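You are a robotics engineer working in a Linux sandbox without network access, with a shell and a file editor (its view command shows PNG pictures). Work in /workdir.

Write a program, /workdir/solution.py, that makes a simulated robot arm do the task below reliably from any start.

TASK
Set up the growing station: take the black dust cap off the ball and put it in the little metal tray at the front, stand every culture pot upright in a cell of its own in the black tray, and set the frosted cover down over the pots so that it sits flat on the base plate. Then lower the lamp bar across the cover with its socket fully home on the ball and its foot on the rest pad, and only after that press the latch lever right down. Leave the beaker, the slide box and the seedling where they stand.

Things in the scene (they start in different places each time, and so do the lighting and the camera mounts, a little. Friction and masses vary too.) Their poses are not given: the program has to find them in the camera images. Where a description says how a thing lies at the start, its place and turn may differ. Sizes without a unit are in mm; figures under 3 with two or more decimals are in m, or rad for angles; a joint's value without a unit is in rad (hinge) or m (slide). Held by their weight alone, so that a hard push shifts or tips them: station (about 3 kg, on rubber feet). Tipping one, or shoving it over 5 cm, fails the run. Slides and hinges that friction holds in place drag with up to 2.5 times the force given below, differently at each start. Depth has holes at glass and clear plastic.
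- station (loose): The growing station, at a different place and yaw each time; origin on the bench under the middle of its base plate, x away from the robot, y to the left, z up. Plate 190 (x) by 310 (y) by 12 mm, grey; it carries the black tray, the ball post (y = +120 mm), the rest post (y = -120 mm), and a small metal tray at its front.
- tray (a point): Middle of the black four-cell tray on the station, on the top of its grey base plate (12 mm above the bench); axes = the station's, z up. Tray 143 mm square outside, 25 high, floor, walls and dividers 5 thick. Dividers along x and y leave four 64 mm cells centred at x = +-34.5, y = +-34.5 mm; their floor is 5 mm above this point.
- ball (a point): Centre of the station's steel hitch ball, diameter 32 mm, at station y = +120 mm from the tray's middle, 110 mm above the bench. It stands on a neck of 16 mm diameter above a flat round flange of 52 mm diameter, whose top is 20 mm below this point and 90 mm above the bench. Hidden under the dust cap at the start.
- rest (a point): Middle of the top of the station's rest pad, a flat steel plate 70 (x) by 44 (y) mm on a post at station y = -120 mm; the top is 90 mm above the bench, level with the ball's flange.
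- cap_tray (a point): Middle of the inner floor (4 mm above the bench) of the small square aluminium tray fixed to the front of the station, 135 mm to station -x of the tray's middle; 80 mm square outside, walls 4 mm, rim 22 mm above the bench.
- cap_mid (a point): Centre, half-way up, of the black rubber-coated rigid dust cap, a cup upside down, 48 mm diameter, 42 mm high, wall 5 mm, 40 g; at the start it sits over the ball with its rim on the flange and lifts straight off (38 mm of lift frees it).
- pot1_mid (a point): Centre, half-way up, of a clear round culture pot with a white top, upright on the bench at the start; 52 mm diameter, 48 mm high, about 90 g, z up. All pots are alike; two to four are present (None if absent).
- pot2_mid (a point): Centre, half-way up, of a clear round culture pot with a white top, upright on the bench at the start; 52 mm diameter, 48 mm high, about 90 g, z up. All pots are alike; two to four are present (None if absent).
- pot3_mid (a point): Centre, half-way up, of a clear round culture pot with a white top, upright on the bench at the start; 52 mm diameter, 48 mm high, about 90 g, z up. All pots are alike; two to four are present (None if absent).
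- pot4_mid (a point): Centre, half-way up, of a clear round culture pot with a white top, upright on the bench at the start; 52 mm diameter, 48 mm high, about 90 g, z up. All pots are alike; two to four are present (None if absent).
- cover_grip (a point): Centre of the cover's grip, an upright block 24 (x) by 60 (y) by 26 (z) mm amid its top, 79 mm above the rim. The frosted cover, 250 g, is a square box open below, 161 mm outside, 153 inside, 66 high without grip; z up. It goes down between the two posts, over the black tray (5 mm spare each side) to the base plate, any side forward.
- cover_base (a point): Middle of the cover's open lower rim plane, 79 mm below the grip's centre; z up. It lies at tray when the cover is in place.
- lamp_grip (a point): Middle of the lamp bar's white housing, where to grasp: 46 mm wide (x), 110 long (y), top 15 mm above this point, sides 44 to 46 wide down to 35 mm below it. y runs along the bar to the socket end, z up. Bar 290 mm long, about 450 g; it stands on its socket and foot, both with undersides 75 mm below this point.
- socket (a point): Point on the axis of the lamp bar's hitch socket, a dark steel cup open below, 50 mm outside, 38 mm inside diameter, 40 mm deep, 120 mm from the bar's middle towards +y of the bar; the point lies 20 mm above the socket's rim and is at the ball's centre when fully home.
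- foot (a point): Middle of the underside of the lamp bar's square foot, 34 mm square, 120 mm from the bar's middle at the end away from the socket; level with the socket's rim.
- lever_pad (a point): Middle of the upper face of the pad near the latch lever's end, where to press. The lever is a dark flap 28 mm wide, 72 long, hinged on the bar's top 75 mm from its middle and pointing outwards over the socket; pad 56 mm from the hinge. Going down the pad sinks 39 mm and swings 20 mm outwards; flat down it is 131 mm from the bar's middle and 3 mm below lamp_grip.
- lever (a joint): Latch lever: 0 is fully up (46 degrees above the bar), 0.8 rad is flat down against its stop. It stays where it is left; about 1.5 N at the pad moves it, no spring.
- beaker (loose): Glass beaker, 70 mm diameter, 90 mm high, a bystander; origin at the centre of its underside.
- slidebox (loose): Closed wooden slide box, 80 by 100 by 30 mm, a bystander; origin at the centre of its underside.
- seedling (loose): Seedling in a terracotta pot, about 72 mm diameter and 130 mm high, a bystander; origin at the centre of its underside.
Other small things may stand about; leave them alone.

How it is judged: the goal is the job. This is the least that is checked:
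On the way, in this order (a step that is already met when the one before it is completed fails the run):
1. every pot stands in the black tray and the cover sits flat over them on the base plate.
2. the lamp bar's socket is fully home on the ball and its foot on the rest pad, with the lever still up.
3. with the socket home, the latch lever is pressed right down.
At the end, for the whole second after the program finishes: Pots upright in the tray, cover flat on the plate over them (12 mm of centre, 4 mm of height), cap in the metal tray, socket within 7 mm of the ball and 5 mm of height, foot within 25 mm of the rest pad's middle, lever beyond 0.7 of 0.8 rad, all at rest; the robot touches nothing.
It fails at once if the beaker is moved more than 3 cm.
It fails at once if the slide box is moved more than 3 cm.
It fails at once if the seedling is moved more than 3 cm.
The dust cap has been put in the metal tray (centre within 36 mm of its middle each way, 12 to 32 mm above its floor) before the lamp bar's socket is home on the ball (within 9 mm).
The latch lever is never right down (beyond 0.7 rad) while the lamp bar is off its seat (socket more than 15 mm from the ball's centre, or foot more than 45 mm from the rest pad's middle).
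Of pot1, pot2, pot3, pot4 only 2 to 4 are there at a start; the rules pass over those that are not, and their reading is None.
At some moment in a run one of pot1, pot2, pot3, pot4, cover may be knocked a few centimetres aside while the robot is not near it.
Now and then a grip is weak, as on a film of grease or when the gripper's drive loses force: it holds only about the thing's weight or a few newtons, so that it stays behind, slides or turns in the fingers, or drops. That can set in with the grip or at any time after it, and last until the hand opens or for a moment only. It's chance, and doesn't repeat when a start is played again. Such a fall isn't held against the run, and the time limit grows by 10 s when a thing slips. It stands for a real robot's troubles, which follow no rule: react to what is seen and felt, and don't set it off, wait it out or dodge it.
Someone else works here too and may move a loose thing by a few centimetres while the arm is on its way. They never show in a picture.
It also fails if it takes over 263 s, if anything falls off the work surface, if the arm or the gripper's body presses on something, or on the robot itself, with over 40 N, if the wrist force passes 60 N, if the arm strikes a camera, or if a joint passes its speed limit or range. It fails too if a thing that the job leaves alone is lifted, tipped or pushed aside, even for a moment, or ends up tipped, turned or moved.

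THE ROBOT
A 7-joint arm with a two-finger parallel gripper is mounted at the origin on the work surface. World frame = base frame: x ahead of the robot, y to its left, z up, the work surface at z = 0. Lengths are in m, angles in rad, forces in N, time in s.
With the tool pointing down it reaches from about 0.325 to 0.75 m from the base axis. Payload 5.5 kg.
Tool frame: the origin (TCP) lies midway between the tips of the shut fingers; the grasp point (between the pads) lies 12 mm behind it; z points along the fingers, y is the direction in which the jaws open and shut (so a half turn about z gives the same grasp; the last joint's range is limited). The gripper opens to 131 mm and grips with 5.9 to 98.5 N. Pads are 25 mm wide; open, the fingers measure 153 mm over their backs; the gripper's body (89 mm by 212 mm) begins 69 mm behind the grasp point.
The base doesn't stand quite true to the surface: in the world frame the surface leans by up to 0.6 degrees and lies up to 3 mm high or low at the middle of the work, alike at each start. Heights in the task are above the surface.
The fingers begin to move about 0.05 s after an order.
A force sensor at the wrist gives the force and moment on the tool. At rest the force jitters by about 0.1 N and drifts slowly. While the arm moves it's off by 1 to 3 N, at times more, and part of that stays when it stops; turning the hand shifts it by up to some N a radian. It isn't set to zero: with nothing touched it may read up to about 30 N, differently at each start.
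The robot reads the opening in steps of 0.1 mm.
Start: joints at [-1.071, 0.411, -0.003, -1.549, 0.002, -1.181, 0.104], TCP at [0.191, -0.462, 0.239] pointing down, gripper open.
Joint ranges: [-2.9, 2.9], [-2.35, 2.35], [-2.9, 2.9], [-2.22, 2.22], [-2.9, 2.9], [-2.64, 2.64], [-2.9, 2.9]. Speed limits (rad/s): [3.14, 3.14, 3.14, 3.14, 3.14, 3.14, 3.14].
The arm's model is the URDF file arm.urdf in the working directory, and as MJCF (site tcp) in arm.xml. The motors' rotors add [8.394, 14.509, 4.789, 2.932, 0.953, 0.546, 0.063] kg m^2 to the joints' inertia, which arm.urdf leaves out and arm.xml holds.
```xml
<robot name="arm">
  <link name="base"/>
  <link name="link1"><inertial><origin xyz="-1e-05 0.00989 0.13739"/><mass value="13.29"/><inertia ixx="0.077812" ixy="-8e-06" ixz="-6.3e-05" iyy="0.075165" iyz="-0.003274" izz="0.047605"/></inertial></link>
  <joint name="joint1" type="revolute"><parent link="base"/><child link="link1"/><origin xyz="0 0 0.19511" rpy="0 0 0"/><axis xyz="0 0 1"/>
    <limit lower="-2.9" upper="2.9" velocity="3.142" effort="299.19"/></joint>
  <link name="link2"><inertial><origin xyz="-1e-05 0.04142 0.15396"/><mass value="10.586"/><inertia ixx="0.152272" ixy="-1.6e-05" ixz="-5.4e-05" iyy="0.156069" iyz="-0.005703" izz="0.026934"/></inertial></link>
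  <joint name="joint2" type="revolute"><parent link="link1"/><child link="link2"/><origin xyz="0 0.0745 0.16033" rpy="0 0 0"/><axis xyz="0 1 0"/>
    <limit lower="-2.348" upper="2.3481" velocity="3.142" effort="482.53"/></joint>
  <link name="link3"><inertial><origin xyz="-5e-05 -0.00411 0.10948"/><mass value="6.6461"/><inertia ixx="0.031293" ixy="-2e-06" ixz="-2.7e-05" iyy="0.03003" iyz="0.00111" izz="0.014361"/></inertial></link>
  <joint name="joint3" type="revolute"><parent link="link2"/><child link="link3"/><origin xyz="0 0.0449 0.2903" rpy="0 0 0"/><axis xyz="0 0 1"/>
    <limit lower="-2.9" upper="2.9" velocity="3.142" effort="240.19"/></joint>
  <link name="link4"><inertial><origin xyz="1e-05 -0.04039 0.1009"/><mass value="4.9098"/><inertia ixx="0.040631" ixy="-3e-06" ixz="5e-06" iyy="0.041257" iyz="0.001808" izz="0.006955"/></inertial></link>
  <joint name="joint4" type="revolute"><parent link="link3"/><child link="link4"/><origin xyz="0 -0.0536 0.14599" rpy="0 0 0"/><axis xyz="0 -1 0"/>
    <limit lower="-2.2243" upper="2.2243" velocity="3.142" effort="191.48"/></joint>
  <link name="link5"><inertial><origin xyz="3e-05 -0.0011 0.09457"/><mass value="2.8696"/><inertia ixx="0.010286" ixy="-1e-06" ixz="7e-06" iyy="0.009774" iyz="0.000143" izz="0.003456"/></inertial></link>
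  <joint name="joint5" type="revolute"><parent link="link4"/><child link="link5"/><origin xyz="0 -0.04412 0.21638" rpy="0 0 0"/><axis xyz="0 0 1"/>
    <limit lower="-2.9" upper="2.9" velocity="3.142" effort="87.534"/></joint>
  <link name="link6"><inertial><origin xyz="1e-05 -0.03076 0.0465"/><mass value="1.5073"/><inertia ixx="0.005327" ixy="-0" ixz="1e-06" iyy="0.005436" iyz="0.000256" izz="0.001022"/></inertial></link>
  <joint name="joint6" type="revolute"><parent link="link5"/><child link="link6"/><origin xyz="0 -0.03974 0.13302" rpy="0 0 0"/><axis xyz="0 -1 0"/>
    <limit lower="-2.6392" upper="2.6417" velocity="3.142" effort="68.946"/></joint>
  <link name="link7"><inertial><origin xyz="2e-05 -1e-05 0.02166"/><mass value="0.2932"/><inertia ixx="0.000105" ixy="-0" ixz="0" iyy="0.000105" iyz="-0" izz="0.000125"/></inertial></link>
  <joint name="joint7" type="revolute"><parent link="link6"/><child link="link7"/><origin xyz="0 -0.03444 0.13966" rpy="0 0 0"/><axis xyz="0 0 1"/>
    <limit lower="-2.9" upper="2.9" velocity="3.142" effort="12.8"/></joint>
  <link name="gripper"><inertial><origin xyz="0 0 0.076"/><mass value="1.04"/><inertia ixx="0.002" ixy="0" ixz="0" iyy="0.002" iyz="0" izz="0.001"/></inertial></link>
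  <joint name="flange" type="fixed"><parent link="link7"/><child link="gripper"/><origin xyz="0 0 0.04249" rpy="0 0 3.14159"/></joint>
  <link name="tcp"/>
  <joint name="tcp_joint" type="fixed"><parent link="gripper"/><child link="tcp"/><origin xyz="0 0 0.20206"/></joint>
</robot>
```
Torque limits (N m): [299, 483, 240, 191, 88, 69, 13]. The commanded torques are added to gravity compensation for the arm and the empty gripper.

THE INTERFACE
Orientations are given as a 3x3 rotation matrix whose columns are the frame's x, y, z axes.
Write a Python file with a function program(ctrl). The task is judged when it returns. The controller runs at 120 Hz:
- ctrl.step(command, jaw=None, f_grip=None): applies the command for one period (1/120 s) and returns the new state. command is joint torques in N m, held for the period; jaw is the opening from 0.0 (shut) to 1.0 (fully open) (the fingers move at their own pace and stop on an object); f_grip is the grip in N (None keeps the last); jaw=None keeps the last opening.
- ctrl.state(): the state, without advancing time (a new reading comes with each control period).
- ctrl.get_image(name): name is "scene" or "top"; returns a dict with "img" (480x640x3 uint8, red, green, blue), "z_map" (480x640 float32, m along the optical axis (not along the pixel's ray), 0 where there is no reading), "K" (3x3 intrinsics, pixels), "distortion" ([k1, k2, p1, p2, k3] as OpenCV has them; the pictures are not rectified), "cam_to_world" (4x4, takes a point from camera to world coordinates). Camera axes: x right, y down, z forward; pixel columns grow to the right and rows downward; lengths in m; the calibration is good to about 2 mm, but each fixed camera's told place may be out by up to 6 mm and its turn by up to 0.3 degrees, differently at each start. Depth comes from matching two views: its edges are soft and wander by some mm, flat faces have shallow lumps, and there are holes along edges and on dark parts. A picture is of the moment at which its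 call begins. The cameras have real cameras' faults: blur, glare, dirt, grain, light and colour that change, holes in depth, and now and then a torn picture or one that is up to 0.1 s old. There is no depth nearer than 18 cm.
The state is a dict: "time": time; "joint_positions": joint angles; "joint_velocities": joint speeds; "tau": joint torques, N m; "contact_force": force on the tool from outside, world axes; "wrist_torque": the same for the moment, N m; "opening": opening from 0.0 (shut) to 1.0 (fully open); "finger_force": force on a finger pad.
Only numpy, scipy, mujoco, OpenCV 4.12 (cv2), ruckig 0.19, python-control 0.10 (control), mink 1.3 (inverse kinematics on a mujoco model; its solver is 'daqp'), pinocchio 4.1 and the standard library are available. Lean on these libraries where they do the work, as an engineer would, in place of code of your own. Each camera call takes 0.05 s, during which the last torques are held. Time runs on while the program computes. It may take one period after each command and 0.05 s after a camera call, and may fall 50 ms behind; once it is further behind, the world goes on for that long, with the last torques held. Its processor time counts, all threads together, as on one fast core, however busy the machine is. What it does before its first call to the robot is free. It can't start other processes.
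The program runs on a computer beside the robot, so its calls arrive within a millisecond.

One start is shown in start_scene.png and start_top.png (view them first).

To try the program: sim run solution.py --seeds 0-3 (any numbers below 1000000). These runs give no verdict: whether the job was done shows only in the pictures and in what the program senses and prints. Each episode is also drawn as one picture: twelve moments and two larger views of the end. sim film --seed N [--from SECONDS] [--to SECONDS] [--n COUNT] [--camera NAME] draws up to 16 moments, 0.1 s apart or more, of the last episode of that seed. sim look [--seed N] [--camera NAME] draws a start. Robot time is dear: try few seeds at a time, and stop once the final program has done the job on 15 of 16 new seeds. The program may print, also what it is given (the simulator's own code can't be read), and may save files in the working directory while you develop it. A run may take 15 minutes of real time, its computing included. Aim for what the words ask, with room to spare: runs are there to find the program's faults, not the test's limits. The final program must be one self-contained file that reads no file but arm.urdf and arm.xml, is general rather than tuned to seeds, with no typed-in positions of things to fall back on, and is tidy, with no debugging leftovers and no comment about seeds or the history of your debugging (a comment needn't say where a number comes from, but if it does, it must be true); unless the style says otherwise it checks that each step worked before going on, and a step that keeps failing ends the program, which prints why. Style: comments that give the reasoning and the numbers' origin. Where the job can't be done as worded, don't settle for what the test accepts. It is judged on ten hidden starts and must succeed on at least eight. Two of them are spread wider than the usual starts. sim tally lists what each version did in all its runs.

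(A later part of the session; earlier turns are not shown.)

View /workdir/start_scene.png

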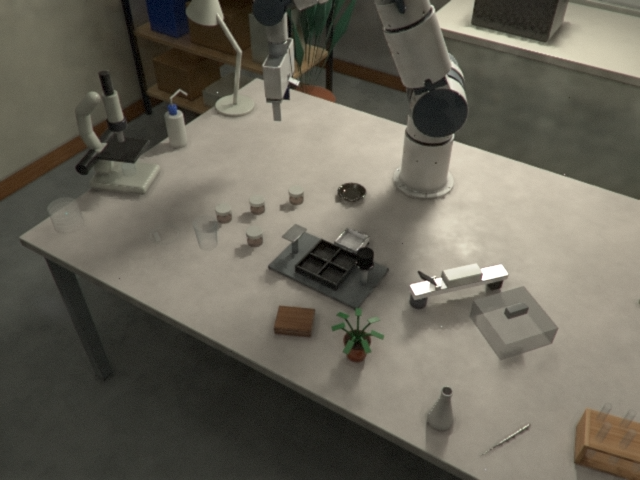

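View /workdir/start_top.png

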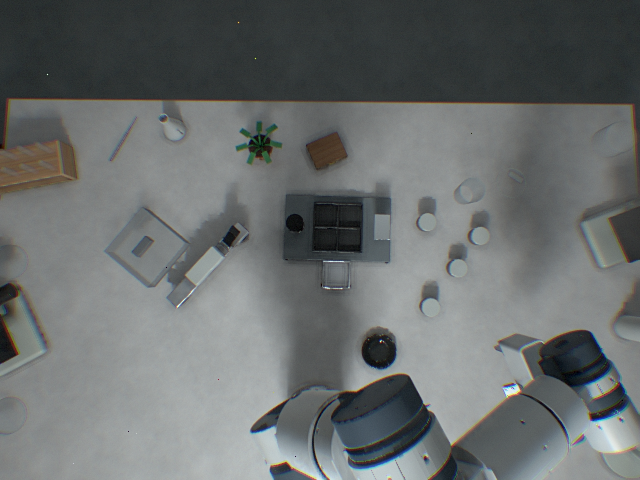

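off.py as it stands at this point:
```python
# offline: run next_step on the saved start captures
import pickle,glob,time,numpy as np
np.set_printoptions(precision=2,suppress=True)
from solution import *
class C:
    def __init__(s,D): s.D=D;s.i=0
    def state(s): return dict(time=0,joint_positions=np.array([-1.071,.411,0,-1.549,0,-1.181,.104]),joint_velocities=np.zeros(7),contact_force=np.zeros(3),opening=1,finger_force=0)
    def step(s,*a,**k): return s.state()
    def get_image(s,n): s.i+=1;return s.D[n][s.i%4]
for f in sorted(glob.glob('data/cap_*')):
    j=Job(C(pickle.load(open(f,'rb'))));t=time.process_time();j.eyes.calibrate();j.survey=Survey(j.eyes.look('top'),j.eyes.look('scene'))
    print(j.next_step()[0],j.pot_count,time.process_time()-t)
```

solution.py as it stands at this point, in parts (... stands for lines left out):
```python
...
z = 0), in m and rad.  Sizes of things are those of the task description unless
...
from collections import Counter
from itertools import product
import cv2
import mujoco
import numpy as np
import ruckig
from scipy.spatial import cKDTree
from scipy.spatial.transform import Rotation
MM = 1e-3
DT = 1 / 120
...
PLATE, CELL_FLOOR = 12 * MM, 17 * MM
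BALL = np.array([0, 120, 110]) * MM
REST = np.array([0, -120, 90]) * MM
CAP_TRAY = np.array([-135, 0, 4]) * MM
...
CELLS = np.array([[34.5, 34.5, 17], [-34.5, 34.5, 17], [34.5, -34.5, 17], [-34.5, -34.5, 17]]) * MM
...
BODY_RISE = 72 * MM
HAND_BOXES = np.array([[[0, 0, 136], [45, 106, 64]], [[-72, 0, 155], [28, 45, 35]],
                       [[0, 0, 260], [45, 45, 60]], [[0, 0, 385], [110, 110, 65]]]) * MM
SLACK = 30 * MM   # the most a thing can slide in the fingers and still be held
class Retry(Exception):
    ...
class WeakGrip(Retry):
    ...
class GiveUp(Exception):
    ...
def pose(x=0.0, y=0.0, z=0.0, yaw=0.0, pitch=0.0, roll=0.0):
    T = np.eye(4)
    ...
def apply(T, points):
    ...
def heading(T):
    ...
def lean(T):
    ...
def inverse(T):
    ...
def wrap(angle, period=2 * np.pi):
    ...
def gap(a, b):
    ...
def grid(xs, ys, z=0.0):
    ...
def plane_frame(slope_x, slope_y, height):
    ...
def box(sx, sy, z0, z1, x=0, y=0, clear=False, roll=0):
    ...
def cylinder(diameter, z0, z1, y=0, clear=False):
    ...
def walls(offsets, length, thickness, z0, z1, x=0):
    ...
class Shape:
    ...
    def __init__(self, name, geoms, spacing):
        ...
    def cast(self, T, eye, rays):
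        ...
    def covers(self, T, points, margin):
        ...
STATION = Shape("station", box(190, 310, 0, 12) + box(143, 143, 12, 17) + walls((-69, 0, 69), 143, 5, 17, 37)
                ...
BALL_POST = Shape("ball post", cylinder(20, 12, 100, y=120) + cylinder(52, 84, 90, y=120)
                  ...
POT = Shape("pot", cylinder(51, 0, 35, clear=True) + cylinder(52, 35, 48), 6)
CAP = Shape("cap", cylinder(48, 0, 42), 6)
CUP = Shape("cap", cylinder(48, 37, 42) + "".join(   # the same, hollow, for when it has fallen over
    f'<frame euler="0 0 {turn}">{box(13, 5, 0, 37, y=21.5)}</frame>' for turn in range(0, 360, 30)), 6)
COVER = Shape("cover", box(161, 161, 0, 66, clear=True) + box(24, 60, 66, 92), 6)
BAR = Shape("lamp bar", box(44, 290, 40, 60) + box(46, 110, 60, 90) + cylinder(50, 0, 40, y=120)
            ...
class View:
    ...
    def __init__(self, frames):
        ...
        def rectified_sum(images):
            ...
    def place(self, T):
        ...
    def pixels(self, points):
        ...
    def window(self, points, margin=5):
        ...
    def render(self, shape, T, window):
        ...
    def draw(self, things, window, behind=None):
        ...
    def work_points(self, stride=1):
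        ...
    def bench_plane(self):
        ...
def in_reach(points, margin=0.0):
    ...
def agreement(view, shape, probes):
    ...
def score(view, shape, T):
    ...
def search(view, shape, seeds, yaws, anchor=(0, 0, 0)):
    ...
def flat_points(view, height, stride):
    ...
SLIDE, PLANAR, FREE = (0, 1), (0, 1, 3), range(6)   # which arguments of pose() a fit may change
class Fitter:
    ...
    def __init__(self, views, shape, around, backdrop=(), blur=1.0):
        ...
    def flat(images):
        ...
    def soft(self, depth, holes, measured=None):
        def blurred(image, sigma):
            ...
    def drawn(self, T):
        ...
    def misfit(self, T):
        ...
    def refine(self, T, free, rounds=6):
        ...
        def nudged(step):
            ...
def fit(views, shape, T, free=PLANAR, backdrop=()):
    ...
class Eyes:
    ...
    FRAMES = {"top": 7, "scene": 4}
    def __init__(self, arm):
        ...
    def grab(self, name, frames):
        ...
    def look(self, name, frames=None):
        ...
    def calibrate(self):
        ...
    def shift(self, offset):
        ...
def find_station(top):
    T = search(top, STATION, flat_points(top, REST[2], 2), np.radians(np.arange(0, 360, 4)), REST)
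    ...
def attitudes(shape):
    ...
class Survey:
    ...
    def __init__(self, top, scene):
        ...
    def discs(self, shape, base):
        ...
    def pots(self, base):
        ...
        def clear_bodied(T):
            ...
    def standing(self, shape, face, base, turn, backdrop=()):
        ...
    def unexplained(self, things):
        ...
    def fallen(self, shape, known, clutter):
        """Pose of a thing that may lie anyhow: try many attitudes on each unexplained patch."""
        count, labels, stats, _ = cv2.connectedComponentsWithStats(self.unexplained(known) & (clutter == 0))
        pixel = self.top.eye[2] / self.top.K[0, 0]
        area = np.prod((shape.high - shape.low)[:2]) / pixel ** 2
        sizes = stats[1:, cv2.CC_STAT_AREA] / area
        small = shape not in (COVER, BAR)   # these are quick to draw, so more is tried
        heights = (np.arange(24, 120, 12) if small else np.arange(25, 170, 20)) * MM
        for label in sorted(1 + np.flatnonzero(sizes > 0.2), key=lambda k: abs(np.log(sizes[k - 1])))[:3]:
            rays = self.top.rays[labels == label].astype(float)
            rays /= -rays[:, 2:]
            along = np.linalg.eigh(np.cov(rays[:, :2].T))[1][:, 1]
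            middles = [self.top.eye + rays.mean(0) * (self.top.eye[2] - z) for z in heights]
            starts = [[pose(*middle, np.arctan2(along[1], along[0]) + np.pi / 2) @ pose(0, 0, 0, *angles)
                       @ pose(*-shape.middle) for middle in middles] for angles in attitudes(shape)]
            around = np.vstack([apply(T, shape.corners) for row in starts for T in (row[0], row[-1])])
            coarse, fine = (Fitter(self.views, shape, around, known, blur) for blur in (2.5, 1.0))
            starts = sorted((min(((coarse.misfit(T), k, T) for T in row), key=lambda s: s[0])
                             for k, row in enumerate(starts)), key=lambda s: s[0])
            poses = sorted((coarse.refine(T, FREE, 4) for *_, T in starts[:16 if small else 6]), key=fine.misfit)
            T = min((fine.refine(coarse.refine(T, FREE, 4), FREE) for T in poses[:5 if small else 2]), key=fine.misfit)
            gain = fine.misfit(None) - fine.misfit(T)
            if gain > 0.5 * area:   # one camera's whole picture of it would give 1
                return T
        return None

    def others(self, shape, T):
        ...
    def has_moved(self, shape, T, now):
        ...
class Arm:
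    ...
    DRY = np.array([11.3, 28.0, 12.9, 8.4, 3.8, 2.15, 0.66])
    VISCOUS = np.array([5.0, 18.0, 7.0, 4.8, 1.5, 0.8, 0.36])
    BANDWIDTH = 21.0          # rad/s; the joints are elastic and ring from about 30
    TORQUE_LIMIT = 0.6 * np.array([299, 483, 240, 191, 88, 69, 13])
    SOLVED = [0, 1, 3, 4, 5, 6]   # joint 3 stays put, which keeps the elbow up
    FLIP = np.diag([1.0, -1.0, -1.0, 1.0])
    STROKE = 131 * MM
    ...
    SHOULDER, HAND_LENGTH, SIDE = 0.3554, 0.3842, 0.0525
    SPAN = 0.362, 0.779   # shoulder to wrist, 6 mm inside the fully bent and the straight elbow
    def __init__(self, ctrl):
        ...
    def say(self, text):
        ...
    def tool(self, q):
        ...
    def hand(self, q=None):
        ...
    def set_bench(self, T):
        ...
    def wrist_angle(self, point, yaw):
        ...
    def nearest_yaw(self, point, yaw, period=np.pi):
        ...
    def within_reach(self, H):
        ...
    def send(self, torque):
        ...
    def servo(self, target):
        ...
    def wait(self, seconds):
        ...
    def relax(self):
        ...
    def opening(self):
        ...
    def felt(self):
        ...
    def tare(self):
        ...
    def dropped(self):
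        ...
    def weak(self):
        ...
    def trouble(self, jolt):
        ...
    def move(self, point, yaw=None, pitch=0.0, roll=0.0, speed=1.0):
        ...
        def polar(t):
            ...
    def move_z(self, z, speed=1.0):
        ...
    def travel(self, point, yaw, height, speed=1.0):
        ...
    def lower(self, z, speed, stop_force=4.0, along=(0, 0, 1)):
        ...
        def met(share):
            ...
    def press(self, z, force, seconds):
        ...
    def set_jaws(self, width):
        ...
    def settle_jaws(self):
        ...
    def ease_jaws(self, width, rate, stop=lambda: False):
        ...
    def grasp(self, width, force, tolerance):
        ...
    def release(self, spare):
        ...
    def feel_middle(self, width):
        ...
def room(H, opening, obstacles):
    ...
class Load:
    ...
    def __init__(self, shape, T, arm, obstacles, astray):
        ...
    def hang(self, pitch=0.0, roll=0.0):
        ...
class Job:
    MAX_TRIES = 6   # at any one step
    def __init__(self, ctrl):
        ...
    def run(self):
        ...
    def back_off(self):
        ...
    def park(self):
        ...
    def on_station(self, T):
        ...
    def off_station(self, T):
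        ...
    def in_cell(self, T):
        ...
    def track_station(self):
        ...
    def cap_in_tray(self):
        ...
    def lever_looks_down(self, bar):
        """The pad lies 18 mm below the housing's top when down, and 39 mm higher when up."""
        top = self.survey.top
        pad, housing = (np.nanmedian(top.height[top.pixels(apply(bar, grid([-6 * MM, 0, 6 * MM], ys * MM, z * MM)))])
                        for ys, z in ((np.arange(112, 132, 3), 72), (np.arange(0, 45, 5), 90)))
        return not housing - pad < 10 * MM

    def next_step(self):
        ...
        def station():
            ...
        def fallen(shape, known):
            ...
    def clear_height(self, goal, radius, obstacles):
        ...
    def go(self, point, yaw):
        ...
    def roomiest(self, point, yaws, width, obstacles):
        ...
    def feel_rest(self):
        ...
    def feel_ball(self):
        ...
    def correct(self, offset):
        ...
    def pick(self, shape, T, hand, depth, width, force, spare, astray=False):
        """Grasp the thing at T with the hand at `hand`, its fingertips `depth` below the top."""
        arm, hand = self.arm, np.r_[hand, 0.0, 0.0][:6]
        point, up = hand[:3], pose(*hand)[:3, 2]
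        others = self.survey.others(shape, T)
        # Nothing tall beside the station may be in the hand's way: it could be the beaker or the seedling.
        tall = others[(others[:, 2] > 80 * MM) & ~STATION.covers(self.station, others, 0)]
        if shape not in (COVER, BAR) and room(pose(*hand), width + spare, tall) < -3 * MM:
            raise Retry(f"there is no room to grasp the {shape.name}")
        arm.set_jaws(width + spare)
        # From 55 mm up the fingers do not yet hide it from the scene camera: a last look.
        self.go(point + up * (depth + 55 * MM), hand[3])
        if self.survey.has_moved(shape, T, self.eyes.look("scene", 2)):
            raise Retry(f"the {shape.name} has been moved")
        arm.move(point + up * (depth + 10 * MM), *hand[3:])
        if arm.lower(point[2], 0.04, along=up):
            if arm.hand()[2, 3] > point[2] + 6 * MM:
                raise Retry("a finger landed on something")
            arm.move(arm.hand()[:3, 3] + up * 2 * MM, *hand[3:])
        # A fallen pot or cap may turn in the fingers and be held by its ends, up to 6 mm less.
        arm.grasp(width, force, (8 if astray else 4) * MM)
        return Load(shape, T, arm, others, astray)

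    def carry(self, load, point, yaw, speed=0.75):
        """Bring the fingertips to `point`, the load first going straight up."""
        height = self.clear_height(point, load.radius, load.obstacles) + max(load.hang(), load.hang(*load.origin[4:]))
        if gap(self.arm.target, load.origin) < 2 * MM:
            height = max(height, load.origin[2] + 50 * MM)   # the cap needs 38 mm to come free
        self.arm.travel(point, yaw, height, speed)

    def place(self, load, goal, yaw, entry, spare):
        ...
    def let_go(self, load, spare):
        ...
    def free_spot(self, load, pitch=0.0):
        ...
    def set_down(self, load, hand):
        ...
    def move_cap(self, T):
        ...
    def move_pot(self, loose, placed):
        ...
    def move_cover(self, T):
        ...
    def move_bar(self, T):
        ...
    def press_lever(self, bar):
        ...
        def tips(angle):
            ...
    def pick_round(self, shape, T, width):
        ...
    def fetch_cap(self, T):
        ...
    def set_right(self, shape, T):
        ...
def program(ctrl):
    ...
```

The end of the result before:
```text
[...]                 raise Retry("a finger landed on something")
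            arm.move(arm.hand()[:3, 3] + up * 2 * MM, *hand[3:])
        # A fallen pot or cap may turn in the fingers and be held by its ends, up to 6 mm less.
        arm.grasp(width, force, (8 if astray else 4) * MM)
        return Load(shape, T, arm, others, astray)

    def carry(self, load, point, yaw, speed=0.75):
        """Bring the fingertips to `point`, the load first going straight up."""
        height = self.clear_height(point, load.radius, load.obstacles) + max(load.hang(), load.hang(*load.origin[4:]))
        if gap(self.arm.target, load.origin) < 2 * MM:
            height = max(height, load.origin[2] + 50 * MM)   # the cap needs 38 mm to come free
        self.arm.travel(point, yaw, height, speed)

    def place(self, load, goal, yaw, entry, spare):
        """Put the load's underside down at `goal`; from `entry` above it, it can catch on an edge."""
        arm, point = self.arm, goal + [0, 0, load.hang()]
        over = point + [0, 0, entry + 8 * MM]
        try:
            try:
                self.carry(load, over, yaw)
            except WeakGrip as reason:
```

```bash
cd /workdir; cat > e4.py <<'E'
exec(open('ed.py').read())
rep('''        others = self.survey.others(shape, T)
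''','''        # The station comes from its model too, as the thing may be hiding part of it.
        others = np.vstack([self.survey.others(shape, T), apply(self.station, STATION.probes),
                            apply(self.station, BALL_POST.probes)])
''')
rep("        count, labels, stats, _ = cv2","        _, labels, stats, _ = cv2")
cut("            starts = sorted((min(((coarse","            T = min((fine",'''            starts = sorted((min(row, key=coarse.misfit) for row in starts), key=coarse.misfit)
            poses = sorted((coarse.refine(T, FREE, 4) for T in starts[:16 if small else 6]), key=fine.misfit)
''')
rep("# one camera's whole picture of it would give 1","# it explains at least half its own size in pixels")
rep('''        return not housing - pad < 10 * MM
''','''        return np.isnan(pad) or housing - pad > 10 * MM   # a dark part may give no depth at all
''')
rep('''        if gap(self.arm.target, load.origin) < 2 * MM:
            height = max(height, load.origin[2] + 50 * MM)   # the cap needs 38 mm to come free
''','''        if gap(self.arm.target, load.origin) < 2 * MM:   # get it free of whatever it stood in or on
            height = max(height, load.origin[2] + 45 * MM)
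''')
save()
E
python3 e4.py; OMP_NUM_THREADS=1 python3 off.py | tr '\n' ';'; time sim run solution.py --seeds 100-103
```

```text
feel for the rest pad 4 1.1059644450000001;feel for the rest pad 2 0.996556011;feel for the rest pad 3 1.0998987100000002;feel for the rest pad 3 1.0173067620000005;feel for the rest pad 2 0.9979634539999998;feel for the rest pad 2 0.9981155990000001;feel for the rest pad 4 0.9832876930000003;feel for the rest pad 3 1.0904723450000011;feel for the rest pad 4 1.0247587179999993;feel for the rest pad 4 1.0211373580000007;feel for the rest pad 2 1.0766015270000011;feel for the rest pad 3 1.1238893090000008;seed 100: ran (106.79 s, 5.03 s of it while the program computed)
  peaks (forces smoothed over 0.04 s; joint_speed as a share of its limit): {'wrist_N': 9.16, 'joint_speed': 0.6}; upsets: ['cover knocked at 7.6 s']
  printed:
       2.5 s  feel for the rest pad
      13.7 s  move the cap
      26.2 s  feel for the ball
      37.8 s  put pot 1 in
      51.3 s  put pot 2 in
      64.8 s  put the cover on
      79.9 s  put the lamp bar on
      95.8 s    socket 1 mm from the ball's centre, foot 4 mm from the pad's middle
      95.8 s  press the lever
     105.2 s    socket 1 mm from the ball's centre, foot 4 mm from the pad's middle
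     105.2 s  done
seed 101: ran (129.82 s, 6.54 s of it while the program computed)
  peaks (forces smoothed over 0.04 s; joint_speed as a share of its limit): {'wrist_N': 10.06, 'joint_speed': 0.6}; upsets: ['pot1 knocked at 28.5 s']
  printed:
       2.5 s  feel for the rest pad
      13.3 s  move the cap
      18.9 s    the grip has gone weak; setting it down
      23.9 s  move the cap
      37.5 s  feel for the ball
      49.6 s  put pot 1 in
      63.2 s  put pot 2 in
      76.3 s  put pot 3 in
      89.7 s  put the cover on
     104.4 s  put the lamp bar on
     119.2 s    socket 1 mm from the ball's centre, foot 1 mm from the pad's middle
     119.2 s  press the lever
     128.2 s    socket 2 mm from the ball's centre, foot 1 mm from the pad's middle
     128.2 s  done
seed 102: ran (109.81 s, 4.86 s of it while the program computed)
  peaks (forces smoothed over 0.04 s; joint_speed as a share of its limit): {'wrist_N': 8.9, 'joint_speed': 0.6}; upsets: ['pot2 was moved 26 mm at 6.3 s', 'pot4 knocked at 10.1 s']
  printed:
       2.5 s  feel for the rest pad
      16.0 s  move the cap
      29.1 s  feel for the ball
      40.6 s  put pot 1 in
      54.1 s  put pot 2 in
      68.4 s  put the cover on
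      82.6 s  put the lamp bar on
      98.3 s    socket 0 mm from the ball's centre, foot 1 mm from the pad's middle
      98.3 s  press the lever
     108.2 s    socket 0 mm from the ball's centre, foot 0 mm from the pad's middle
     108.2 s  done
seed 103: ran (109.72 s, 5.04 s of it while the program computed)
  peaks (forces smoothed over 0.04 s; joint_speed as a share of its limit): {'wrist_N': 8.52, 'joint_speed': 0.6}; upsets: ['pot2 was moved 18 mm at 4.3 s', 'pot4 knocked at 21.9 s']
  printed:
       2.5 s  feel for the rest pad
      12.8 s  move the cap
      25.1 s  feel for the ball
      36.5 s  put pot 1 in
      50.3 s  put pot 2 in
      67.9 s  put the cover on
      73.0 s    the grip is weak; taking it afresh
      83.5 s  put the lamp bar on
      98.1 s    socket 2 mm from the ball's centre, foot 3 mm from the pad's middle
      98.1 s  press the lever
     108.1 s    socket 2 mm from the ball's centre, foot 4 mm from the pad's middle
     108.1 s  done
seed 100 drawn, picture: /workdir/pics/film_33_100.png
seed 101 drawn, picture: /workdir/pics/film_33_101.png
seed 102 drawn, picture: /workdir/pics/film_33_102.png
seed 103 drawn, picture: /workdir/pics/film_33_103.png
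4 run

real	3m28.807s
user	0m0.023s
sys	0m0.005s
```

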